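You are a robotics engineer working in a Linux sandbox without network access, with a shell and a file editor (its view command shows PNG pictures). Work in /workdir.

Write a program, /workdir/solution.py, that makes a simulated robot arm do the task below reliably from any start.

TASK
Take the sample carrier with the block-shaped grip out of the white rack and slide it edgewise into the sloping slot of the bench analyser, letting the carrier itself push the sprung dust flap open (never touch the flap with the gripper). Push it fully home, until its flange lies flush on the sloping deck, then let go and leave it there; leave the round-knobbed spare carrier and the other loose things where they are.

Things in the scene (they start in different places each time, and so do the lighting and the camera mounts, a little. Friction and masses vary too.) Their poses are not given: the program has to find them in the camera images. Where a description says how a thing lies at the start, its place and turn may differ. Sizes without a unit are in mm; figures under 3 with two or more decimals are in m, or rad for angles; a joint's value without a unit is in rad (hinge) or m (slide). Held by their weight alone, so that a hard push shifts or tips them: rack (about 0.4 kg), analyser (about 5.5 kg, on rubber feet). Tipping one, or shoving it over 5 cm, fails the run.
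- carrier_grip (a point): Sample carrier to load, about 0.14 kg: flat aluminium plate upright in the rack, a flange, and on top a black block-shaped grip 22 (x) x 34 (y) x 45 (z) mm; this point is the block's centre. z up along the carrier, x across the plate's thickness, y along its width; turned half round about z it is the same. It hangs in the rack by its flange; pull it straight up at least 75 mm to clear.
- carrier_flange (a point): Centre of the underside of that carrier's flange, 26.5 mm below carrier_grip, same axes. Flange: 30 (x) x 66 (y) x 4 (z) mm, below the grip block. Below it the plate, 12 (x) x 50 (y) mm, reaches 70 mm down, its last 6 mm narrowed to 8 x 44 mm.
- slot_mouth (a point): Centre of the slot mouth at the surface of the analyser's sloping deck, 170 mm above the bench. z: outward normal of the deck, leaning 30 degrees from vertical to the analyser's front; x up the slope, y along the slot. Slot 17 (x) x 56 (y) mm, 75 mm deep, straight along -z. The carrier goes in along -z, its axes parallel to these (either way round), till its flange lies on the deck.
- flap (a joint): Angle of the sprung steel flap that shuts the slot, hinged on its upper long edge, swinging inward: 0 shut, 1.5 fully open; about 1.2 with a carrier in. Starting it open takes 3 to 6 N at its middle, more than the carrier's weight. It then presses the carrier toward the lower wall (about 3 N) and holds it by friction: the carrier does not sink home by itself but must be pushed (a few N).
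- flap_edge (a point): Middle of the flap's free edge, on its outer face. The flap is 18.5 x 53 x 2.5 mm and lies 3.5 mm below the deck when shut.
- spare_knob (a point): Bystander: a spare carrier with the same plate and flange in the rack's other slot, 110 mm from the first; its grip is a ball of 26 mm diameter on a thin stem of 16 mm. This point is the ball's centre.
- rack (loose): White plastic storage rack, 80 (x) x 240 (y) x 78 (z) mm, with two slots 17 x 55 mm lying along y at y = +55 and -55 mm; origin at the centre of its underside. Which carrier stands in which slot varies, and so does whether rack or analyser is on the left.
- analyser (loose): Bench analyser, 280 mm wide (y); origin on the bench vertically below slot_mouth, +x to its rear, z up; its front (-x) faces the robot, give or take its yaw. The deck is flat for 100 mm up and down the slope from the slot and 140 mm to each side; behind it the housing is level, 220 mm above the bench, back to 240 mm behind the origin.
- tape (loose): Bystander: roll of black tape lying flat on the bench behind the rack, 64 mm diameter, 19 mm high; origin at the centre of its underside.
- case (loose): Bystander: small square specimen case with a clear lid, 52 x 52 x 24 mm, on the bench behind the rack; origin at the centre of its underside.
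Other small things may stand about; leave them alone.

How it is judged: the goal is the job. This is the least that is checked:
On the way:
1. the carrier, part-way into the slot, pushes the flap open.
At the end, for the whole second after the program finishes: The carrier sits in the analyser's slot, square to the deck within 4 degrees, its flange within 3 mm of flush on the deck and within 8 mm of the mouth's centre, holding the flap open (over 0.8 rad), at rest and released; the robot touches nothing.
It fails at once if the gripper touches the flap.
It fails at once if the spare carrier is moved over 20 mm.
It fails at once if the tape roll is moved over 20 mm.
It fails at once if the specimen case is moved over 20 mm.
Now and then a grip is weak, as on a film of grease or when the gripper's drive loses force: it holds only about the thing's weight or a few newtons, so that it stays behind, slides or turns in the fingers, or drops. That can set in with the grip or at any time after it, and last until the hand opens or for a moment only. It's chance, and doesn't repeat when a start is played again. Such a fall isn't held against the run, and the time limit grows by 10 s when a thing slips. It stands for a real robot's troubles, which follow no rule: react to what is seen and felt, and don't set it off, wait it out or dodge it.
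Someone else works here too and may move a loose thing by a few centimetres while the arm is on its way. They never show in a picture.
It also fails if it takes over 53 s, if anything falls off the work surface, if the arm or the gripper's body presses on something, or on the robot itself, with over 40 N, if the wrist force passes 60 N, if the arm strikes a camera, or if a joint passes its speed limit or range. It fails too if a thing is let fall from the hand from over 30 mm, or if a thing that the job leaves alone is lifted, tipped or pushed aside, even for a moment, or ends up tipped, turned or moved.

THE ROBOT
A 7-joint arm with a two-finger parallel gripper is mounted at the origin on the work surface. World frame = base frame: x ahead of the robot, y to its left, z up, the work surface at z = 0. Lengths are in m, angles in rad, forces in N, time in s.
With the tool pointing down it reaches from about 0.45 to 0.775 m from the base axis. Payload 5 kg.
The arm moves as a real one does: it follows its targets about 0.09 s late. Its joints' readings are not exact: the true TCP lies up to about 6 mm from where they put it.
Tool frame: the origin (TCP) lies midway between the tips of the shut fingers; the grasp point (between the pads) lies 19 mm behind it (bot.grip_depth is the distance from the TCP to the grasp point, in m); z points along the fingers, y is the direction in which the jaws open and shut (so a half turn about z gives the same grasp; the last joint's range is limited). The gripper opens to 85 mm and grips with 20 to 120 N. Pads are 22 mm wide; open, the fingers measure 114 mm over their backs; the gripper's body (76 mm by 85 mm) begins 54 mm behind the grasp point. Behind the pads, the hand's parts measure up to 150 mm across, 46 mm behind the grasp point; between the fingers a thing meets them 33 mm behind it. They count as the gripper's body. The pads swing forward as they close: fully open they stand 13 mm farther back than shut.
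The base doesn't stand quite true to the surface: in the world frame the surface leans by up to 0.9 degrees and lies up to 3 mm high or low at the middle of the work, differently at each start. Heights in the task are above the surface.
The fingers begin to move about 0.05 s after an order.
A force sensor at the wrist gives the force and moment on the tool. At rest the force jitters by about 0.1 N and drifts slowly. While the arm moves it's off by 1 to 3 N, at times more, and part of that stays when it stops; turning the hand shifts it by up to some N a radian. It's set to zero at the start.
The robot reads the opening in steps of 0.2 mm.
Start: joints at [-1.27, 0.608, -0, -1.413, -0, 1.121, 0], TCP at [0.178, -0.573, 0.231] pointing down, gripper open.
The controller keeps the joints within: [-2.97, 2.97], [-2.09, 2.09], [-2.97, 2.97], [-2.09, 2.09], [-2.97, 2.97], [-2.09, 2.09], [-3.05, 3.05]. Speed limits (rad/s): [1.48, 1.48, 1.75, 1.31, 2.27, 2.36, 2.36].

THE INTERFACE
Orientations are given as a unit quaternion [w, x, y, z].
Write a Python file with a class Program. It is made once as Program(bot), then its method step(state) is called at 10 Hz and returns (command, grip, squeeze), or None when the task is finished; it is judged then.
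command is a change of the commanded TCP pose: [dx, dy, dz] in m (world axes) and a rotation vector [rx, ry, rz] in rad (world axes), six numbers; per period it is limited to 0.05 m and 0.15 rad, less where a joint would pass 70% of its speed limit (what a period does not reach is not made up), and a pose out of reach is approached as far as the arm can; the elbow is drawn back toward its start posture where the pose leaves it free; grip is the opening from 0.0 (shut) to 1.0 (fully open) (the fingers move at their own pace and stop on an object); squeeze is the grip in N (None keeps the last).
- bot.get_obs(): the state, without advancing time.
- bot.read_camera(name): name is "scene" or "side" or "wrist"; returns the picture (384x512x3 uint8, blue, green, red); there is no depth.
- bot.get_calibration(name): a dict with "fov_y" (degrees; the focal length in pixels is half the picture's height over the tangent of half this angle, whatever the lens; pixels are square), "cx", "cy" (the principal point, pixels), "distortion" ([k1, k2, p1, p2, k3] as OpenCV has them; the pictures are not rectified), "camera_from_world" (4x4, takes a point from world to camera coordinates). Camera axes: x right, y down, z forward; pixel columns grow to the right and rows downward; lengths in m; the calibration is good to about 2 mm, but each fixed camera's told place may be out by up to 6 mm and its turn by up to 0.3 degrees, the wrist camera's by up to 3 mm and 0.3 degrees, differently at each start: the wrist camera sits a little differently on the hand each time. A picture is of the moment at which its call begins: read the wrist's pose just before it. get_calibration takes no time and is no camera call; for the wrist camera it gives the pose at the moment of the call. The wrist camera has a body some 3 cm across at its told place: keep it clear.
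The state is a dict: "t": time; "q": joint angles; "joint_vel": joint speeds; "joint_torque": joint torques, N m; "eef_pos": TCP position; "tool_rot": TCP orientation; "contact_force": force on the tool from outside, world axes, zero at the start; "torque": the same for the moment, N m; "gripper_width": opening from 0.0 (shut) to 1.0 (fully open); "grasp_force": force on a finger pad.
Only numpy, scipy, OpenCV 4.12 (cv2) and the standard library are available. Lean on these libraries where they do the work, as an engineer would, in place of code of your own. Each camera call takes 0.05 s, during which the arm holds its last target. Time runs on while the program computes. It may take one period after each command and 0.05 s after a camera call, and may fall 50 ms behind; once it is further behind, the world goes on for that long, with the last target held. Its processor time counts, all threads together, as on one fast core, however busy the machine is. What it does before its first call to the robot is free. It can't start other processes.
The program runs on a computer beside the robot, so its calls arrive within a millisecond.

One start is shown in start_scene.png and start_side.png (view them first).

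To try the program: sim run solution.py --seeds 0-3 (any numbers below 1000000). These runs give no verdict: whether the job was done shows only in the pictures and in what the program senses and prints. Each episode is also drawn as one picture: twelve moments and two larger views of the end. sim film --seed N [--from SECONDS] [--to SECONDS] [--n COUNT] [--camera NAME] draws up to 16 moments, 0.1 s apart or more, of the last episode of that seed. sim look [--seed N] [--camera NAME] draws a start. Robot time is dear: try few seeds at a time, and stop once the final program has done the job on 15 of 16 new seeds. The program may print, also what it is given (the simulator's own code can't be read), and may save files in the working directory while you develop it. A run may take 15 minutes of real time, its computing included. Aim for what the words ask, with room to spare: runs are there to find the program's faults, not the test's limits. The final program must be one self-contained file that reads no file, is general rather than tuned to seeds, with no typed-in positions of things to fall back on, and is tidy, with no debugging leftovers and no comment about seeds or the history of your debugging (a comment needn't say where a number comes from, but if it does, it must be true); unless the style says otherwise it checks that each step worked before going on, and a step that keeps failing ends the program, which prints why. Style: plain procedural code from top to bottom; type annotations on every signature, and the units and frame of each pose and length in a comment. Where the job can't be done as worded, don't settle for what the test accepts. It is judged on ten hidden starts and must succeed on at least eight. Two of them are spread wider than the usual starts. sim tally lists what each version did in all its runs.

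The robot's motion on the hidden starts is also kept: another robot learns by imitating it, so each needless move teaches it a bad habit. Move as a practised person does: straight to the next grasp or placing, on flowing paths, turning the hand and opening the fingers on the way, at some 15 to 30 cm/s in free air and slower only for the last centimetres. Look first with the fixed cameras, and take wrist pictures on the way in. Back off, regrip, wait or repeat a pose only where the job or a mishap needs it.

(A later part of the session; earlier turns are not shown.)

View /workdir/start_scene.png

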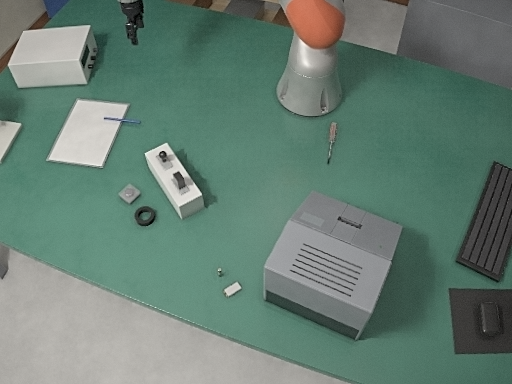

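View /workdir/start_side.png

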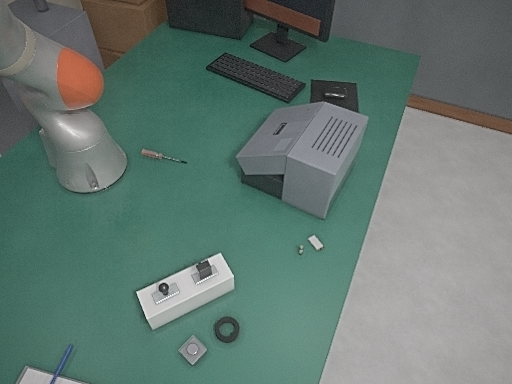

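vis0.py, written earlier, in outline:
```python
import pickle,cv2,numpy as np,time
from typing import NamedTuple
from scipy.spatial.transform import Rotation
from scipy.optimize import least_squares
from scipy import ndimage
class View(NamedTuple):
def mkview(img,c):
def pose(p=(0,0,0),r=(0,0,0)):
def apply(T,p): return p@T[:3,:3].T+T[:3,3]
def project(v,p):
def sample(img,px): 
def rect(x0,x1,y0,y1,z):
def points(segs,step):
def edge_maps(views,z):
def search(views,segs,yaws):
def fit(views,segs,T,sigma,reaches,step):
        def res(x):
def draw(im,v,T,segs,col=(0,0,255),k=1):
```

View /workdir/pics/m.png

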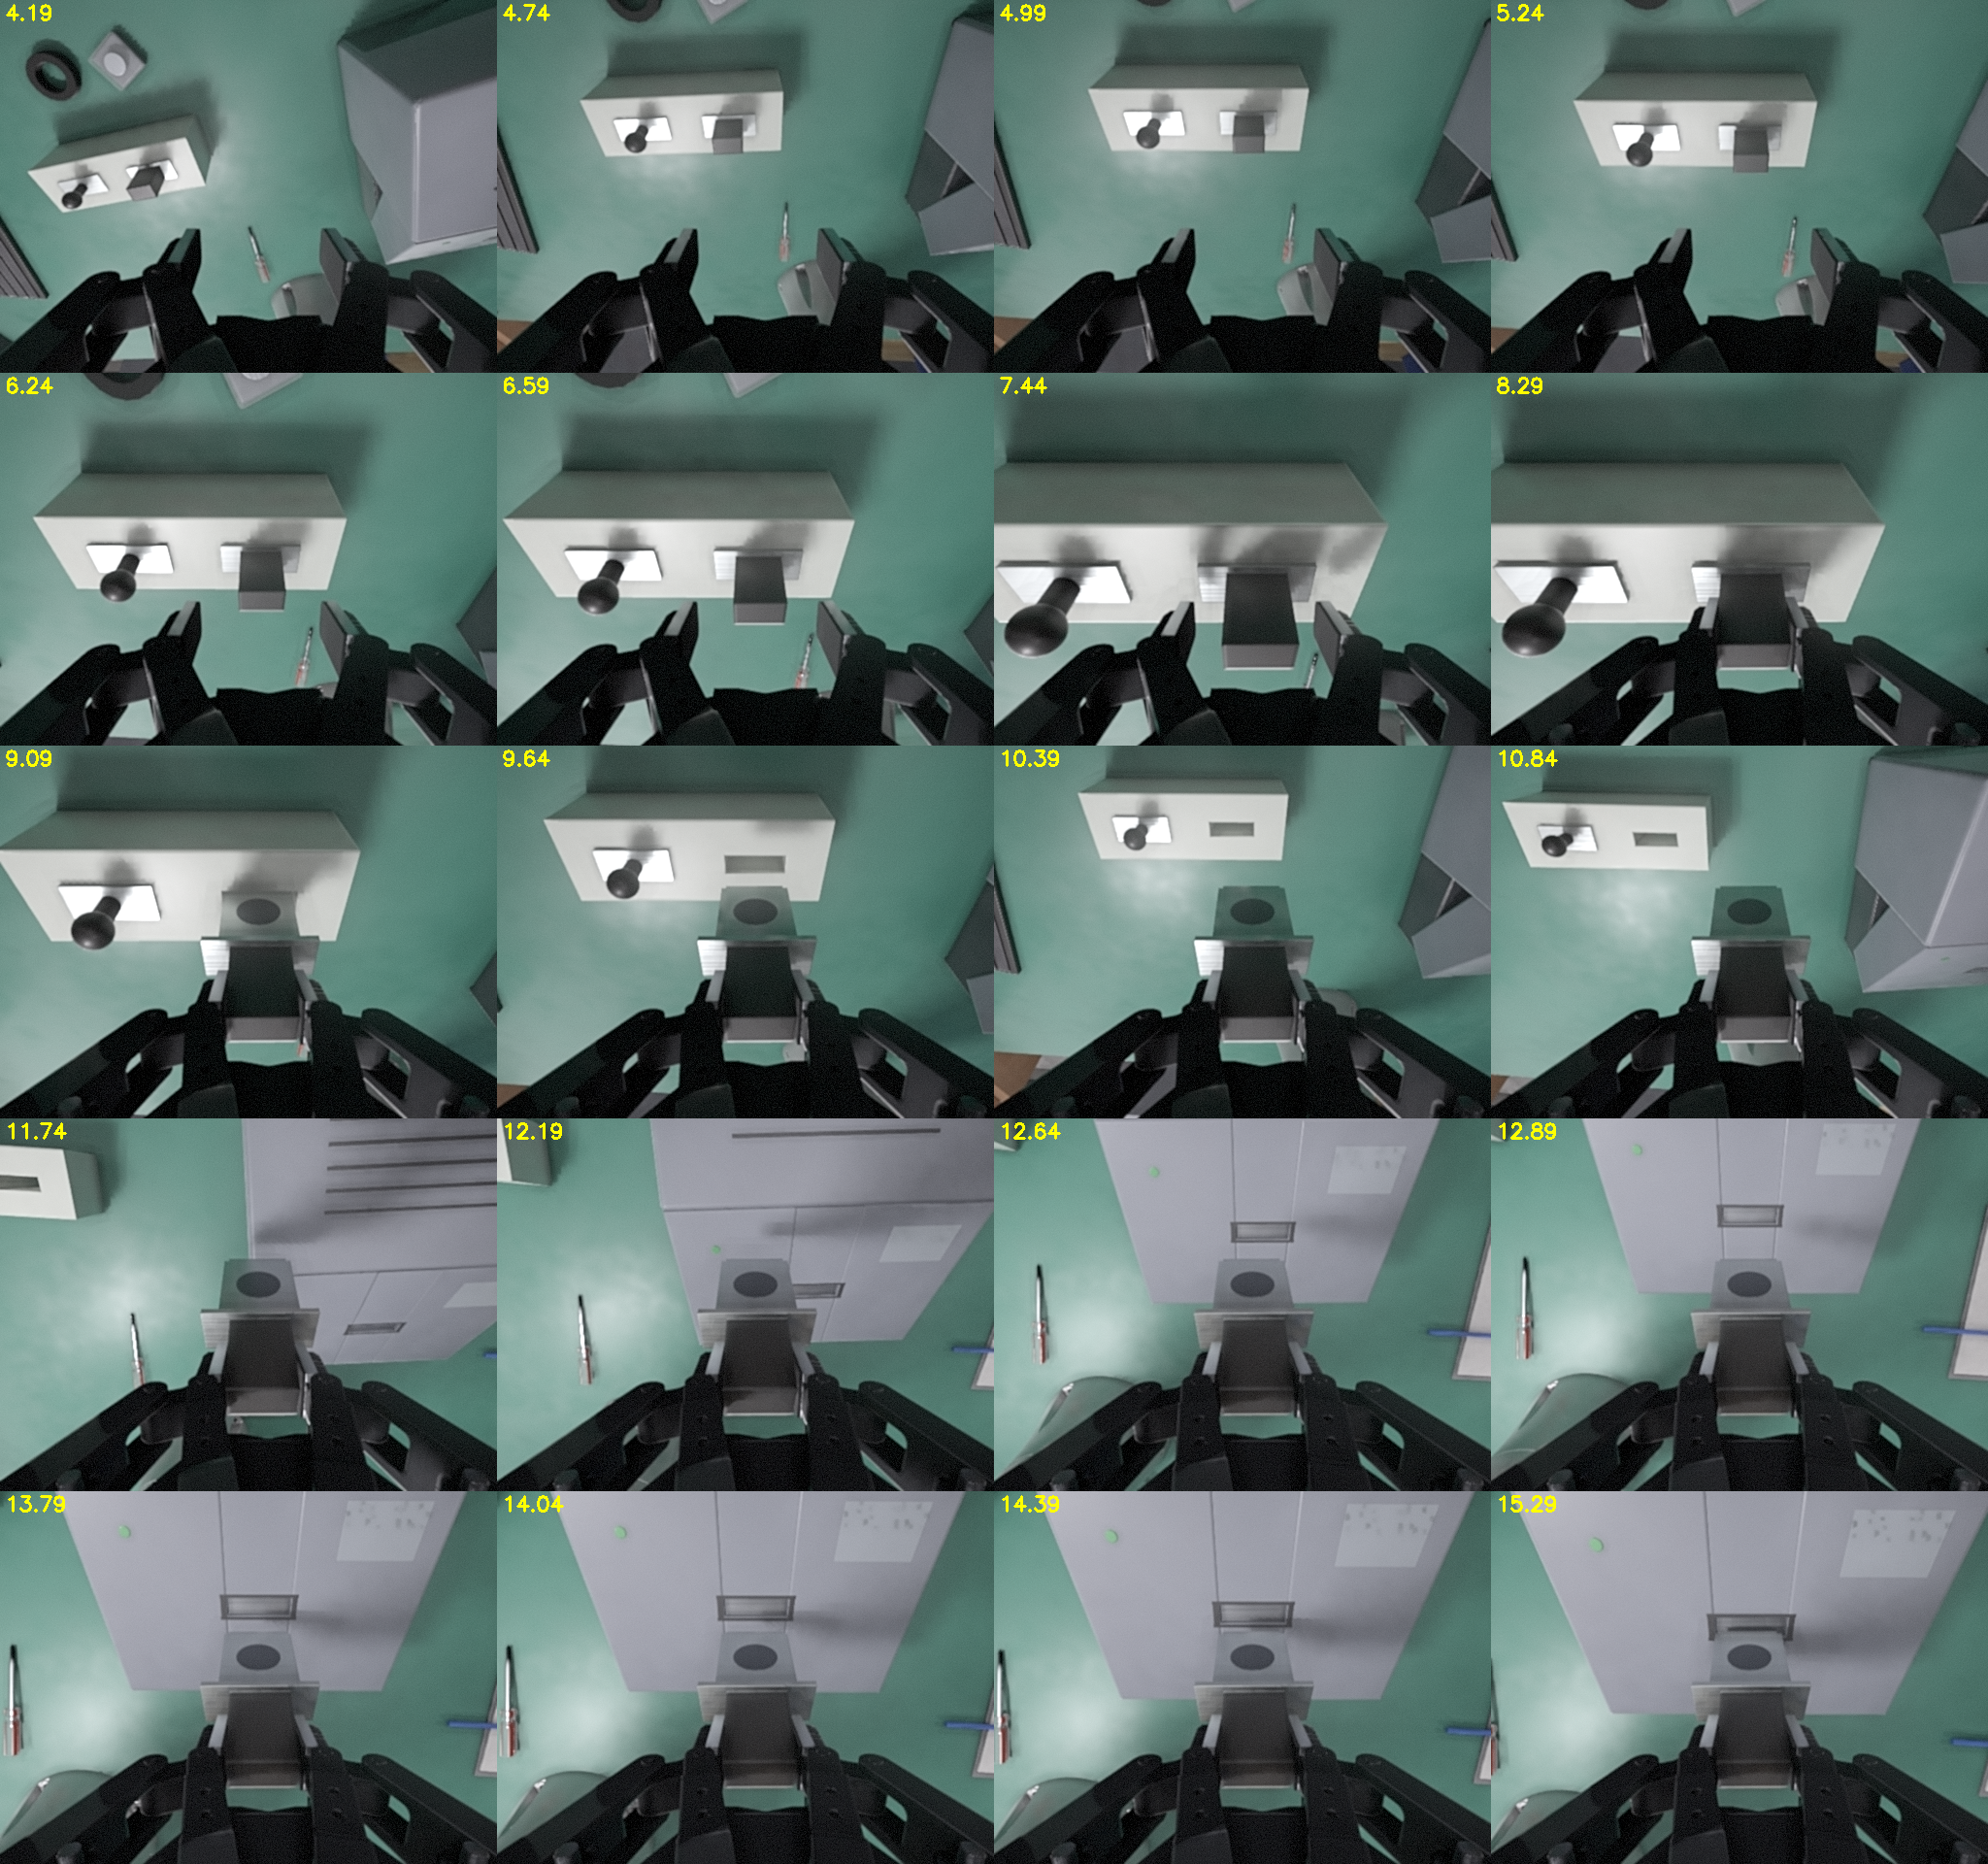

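```bash
cd /workdir; cat > v3.py <<'E'
from vis0 import *
rows=[]
for s in(0,1):
    L=pickle.load(open(f'data/r{s}.pkl','rb'));P=[p for p in L['pics'] if p[0]=='wrist']
    g=[i for i,p in enumerate(P) if p[1]['grasp_force']>1][0]
    rows.append(np.hstack([cv2.resize(P[i][3][85:315,190:345],None,fx=4,fy=4,interpolation=cv2.INTER_CUBIC) for i in(g-3,g+5,-5)]))
cv2.imwrite('pics/z.png',np.vstack(rows))
E
python3 v3.py
```

View /workdir/pics/z.png

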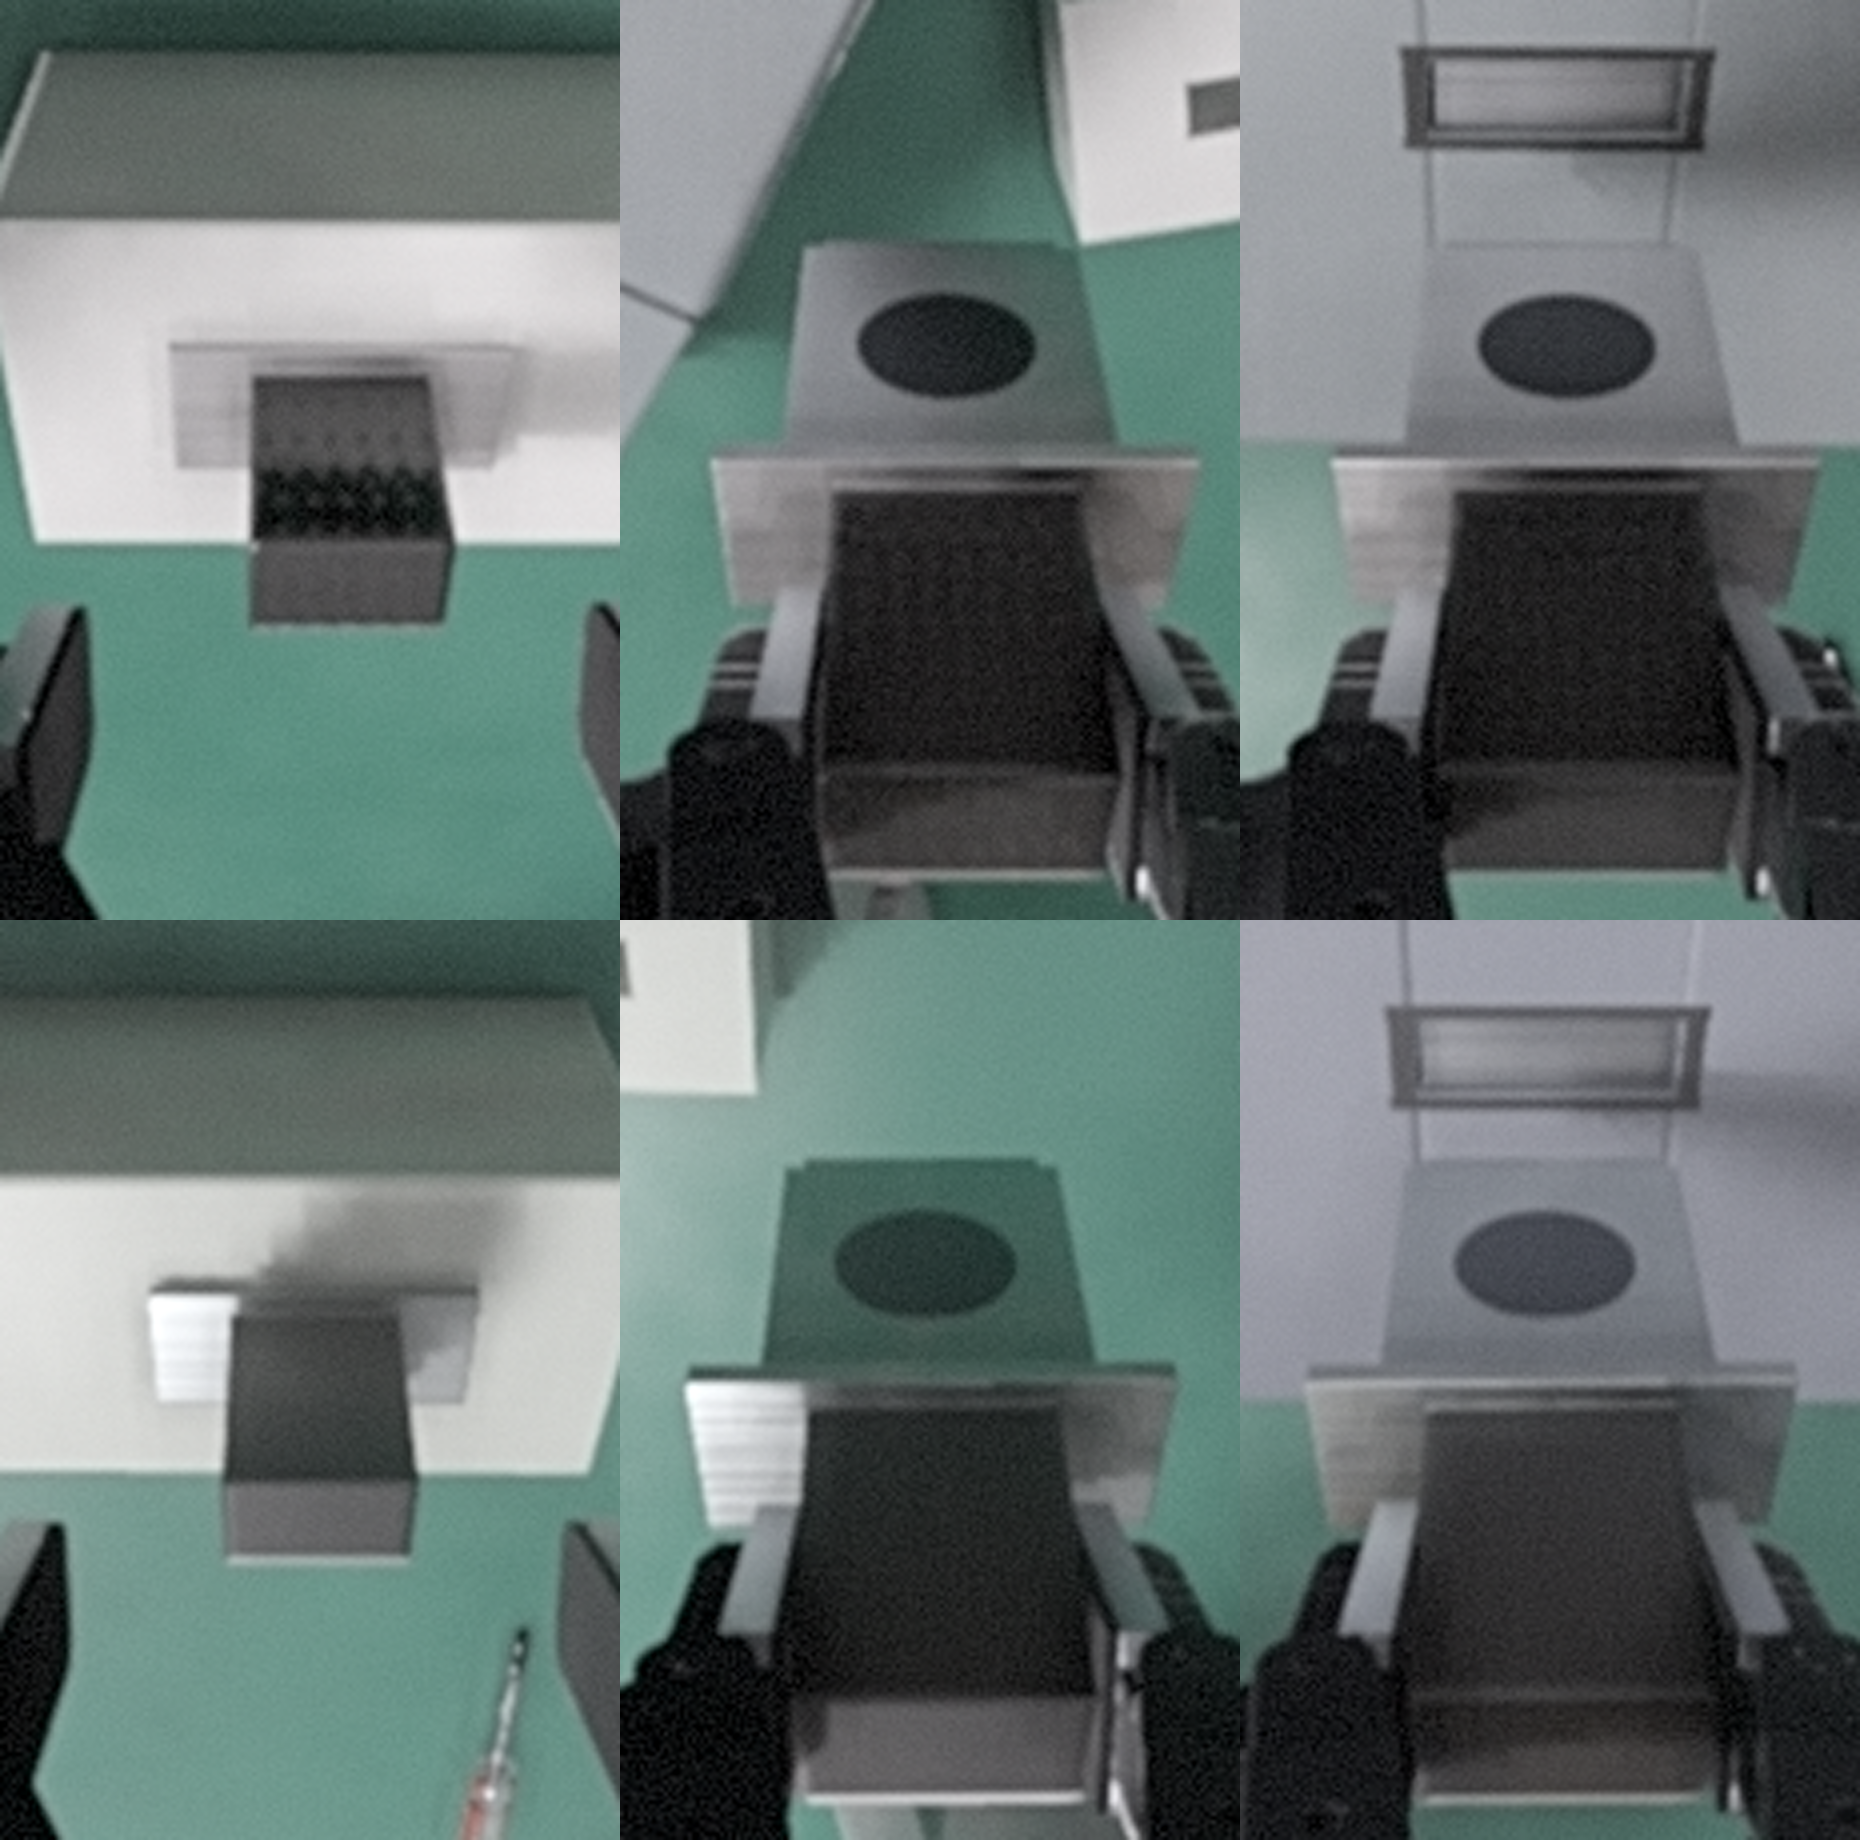

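```bash
cd /workdir; cat > vis1.py <<'E'
from vis0 import *
FLIP=pose(r=(np.pi,0,0))
def tcp(s):
    T=np.eye(4);T[:3,:3]=Rotation.from_quat(s['tool_rot'],scalar_first=True).as_matrix();T[:3,3]=s['eef_pos'];return T
def vec(T): return np.r_[T[:3,3]*1e3,np.degrees(Rotation.from_matrix(T[:3,:3]).as_rotvec())].round(2)
inv=np.linalg.inv
def model(*groups):
    out=[]
    for segs,step,dark in groups:
        P,Tn=points(segs,step);out.append(np.c_[P,Tn,np.full(len(P),dark)])
    return np.vstack(out)
def fit(views,M,T,sigma,reaches,maxrow=381,ret=False):
    P,Tn,pol=M[:,:3],M[:,3:6],M[:,6]
    x=np.zeros(6);sigma=np.array(sigma)
    at=lambda x:T@pose(x[:3]*sigma[:3],x[3:]*sigma[3:])
    for reach in reaches:
        Tc=at(x);obs=[]
        for v in views:
            a=project(v,apply(Tc,P));t=project(v,apply(Tc,P+Tn*1e-3))-a;t/=np.linalg.norm(t,axis=1,keepdims=True)
            n=t[:,::-1]*(-1,1);o=np.arange(-reach-1,reach+1.01,.25)
            pr=sum(sample(v.image,a[:,None]+n[:,None]*o[None,:,None]+t[:,None]*k) for k in(-1.5,-.5,.5,1.5))/4
            pr=ndimage.gaussian_filter1d(pr,2.5,axis=1,order=1,mode='nearest')*4
            g=np.where(pol[:,None]!=0,np.maximum(pr.sum(2)*pol[:,None]/1.73,0),np.linalg.norm(pr,axis=2))
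            pk=np.zeros_like(g);pk[:,1:-1]=np.where((g[:,1:-1]>=g[:,2:])&(g[:,1:-1]>=g[:,:-2]),g[:,1:-1],0)
            j=(pk*np.exp(-.5*(o/reach)**2)).argmax(1)
            ok=(pk[np.arange(len(j)),j]>4)&(a>2).all(1)&(a<(509,maxrow)).all(1)
            obs.append((v,P[ok],n[ok],(a+n*o[j][:,None])[ok]))
        s=max(.6,reach/4)
        def off(x): return np.concatenate([((project(v,apply(at(x),p))-e)*n).sum(1) for v,p,n,e in obs])
        def res(x):
            r=off(x);return np.r_[np.sign(r)*s*np.sqrt(np.log1p((r/s)**2)),x]
        x=least_squares(res,x,method='lm',max_nfev=40,xtol=1e-3,ftol=1e-3).x
    q=(abs(off(x))<1).sum()/len(P)/len(views)
    if ret: return at(x),q,obs,off(x)
    return at(x),q
def ortho(v,T,xs,ys): 
    g=np.stack(np.broadcast_arrays(xs[:,None],ys[None],0.),-1);return sample(v.image,project(v,apply(T,g)))
E
cat > m1.py <<'E'
from vis1 import *
DECK=model((rect(-.1,.1,-.14,.14,0)[:1]+rect(-.1,.1,-.14,.14,0)[2:],.008,0))
SUR=model((rect(-.0125,.0125,-.033,.033,0),.003,1))
sides=lambda a,b:[(a,b),((a[0],-a[1],a[2]),(b[0],-b[1],b[2]))]
CAR=model((sides((.006,.025,-.062),(.006,.025,-.015))+[((.004,-.02,-.07),(.004,.02,-.07))]+sides((.015,.033,.004),(-.012,.033,.004))+[((.015,-.031,.004),(.015,.031,.004)),((.011,-.016,.004),(.011,.016,.004)),((-.011,-.015,.049),(-.011,.015,.049))],.003,0))
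ims=[]
for s in(0,1):
    L=pickle.load(open(f'data/r{s}.pkl','rb'));P=[p for p in L['pics'] if p[0]=='wrist'];A,R2,C,H=L['notes'][0]
    S=A@SLOT;acc=[];acc2=[]
    for p in P[-9:-1]:
        v=mkview(p[3],p[2]);S1,q=fit([v],np.vstack([DECK,SUR]),S,[.02,.02,.02,.015,.015,.05],(16,8,4,2),232)
        print(s,'%.2f'%p[1]['t'],vec(inv(S)@S1),'%.2f'%q,vec(inv(S)@tcp(p[1]))[:3]);acc.append(ortho(v,S1,np.arange(.025,-.025,-.0001),np.arange(.045,-.045,-.0001)))
    for p in [p for p in P if p[1]['grasp_force']>1][3::2]:
        v=mkview(p[3],p[2]);C0=tcp(p[1])@inv(H@pose((0,0,0)));C1,q=fit([v],CAR,C0,[.005,.004,.005,.007,.03,.007],(8,4,2))
        print(' car',vec(inv(C0)@C1),'%.2f'%q);acc2.append(ortho(v,C1@pose((.006,0,0),(0,-np.pi/2,0)),np.arange(-.075,-.005,.0001),np.arange(.045,-.045,-.0001)))
    ims.append(np.vstack([np.mean(acc[1:5],0),np.mean(acc2,0)]))
    a=np.mean(acc[1:5],0).mean(2);pr=a[:,300:600].mean(1);g=np.gradient(ndimage.gaussian_filter1d(pr,3));print('x',25-g[:250].argmin()*.1,25-(g[340:].argmax()+340)*.1)
    pr=a[180:320].mean(0);g=np.gradient(ndimage.gaussian_filter1d(pr,3));print('y',45-g[:140].argmin()*.1,45-(g[750:].argmax()+750)*.1)
    a=np.mean(acc2,0).mean(2);pr=a[:,420:480].mean(1);g=np.gradient(ndimage.gaussian_filter1d(pr,3));print('z',-75+(g[100:].argmin()+100)*.1,-75+(g[300:620].argmax()+300)*.1)
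    pr=a[350:400].mean(0);g=np.gradient(ndimage.gaussian_filter1d(pr,3));print('y',45-(g[250:450].argmin()+250)*.1,45-(g[450:650].argmax()+450)*.1)
cv2.imwrite('pics/z.png',np.hstack(ims).astype(np.uint8))
E
python3 m1.py
```

View /workdir/pics/z.png

```text
0 10.50 [ 8.24 -1.87 -2.25  0.18 -0.07 -0.54] 0.77 [ 69.48 -45.99 148.81]
0 10.85 [ 8.16 -2.3  -3.05  0.22 -0.16 -0.7 ] 0.90 [ 16.1  -11.64 180.27]
0 11.10 [ 8.29 -2.67 -3.37  0.37 -0.06 -0.8 ] 0.86 [ -4.4   -1.44 183.93]
0 11.35 [ 8.33 -2.53 -3.57  0.26  0.02 -0.81] 0.85 [ -7.99   0.3  168.18]
0 12.00 [ 8.57 -2.48 -2.43  0.19 -0.58 -0.94] 0.90 [ -7.98  -0.03 135.54]
0 12.25 [ 8.36 -2.6  -2.51  0.26 -0.36 -0.85] 0.70 [ -7.93   0.   133.58]
0 12.60 [ 8.72 -2.33 -2.44  0.06 -0.84 -1.01] 0.78 [ -7.97   0.07 121.87]
0 13.45 [ 8.21 -2.6  -2.26  0.34 -0.31 -0.76] 0.71 [ -7.96  -0.03 100.53]
 car [-2.36 -1.87 -3.65 -0.36 -0.46  0.07] 0.82
 car [-2.78 -1.77 -2.68 -0.1  -1.5  -0.01] 0.94
 car [-2.28 -1.94 -3.59 -0.25 -0.68 -0.02] 0.80
 car [-2.42 -2.04 -3.68 -0.28 -0.65 -0.12] 0.78
 car [-2.42 -2.04 -3.7  -0.28 -0.83 -0.06] 0.81
 car [-2.48 -2.06 -3.72 -0.36 -0.83 -0.1 ] 0.73
 car [-2.55 -2.09 -3.85 -0.22 -1.07 -0.05] 0.74
x 11.799999999999999 -11.899999999999999
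y 33.0 -33.7
z -48.599999999999994 -20.599999999999994
y 14.399999999999999 -14.300000000000004
1 12.19 [ 4.76 -0.52 10.86  0.2  -0.19 -0.4 ] 0.78 [ 88.21  63.91 142.37]
1 12.64 [ 4.32  0.17  9.01 -0.04 -0.79 -0.29] 0.89 [ 17.26  12.28 180.85]
1 12.89 [ 4.79  0.11  9.04  0.12 -0.76 -0.44] 0.86 [ -4.09   1.58 183.92]
1 13.14 [ 5.01  0.14  9.1   0.08 -0.8  -0.44] 0.83 [ -7.94  -0.27 168.16]
1 13.79 [ 4.76 -0.14  9.32  0.12 -0.9  -0.25] 0.90 [ -7.99   0.03 135.55]
1 14.04 [ 4.89  0.06  9.55  0.09 -0.6  -0.49] 0.84 [ -7.94  -0.   133.58]
1 14.39 [ 4.84 -0.11  9.38  0.08 -0.8  -0.21] 0.84 [ -7.95  -0.03 121.84]
1 15.24 [ 4.67 -0.16  9.73 -0.06 -0.68 -0.21] 0.76 [ -7.96   0.04 100.53]
 car [-2.55  1.49 -3.42 -0.04 -1.25 -0.04] 0.84
 car [-2.95  1.52 -3.68 -0.15 -1.56 -0.13] 0.90
 car [-2.06  1.5  -2.01 -0.03 -1.63  0.1 ] 0.94
 car [-2.33  1.47 -2.31 -0.05 -1.77  0.08] 0.86
 car [-2.3   1.48 -2.35  0.02 -1.77  0.09] 0.87
 car [-2.4   1.52 -2.48 -0.03 -1.75  0.13] 0.87
 car [-3.25  1.2  -3.61  0.19 -2.21  0.09] 0.79
x 12.0 -11.700000000000003
y 33.1 -33.7
z -5.599999999999994 -21.299999999999997
y 14.7 -14.800000000000004
```

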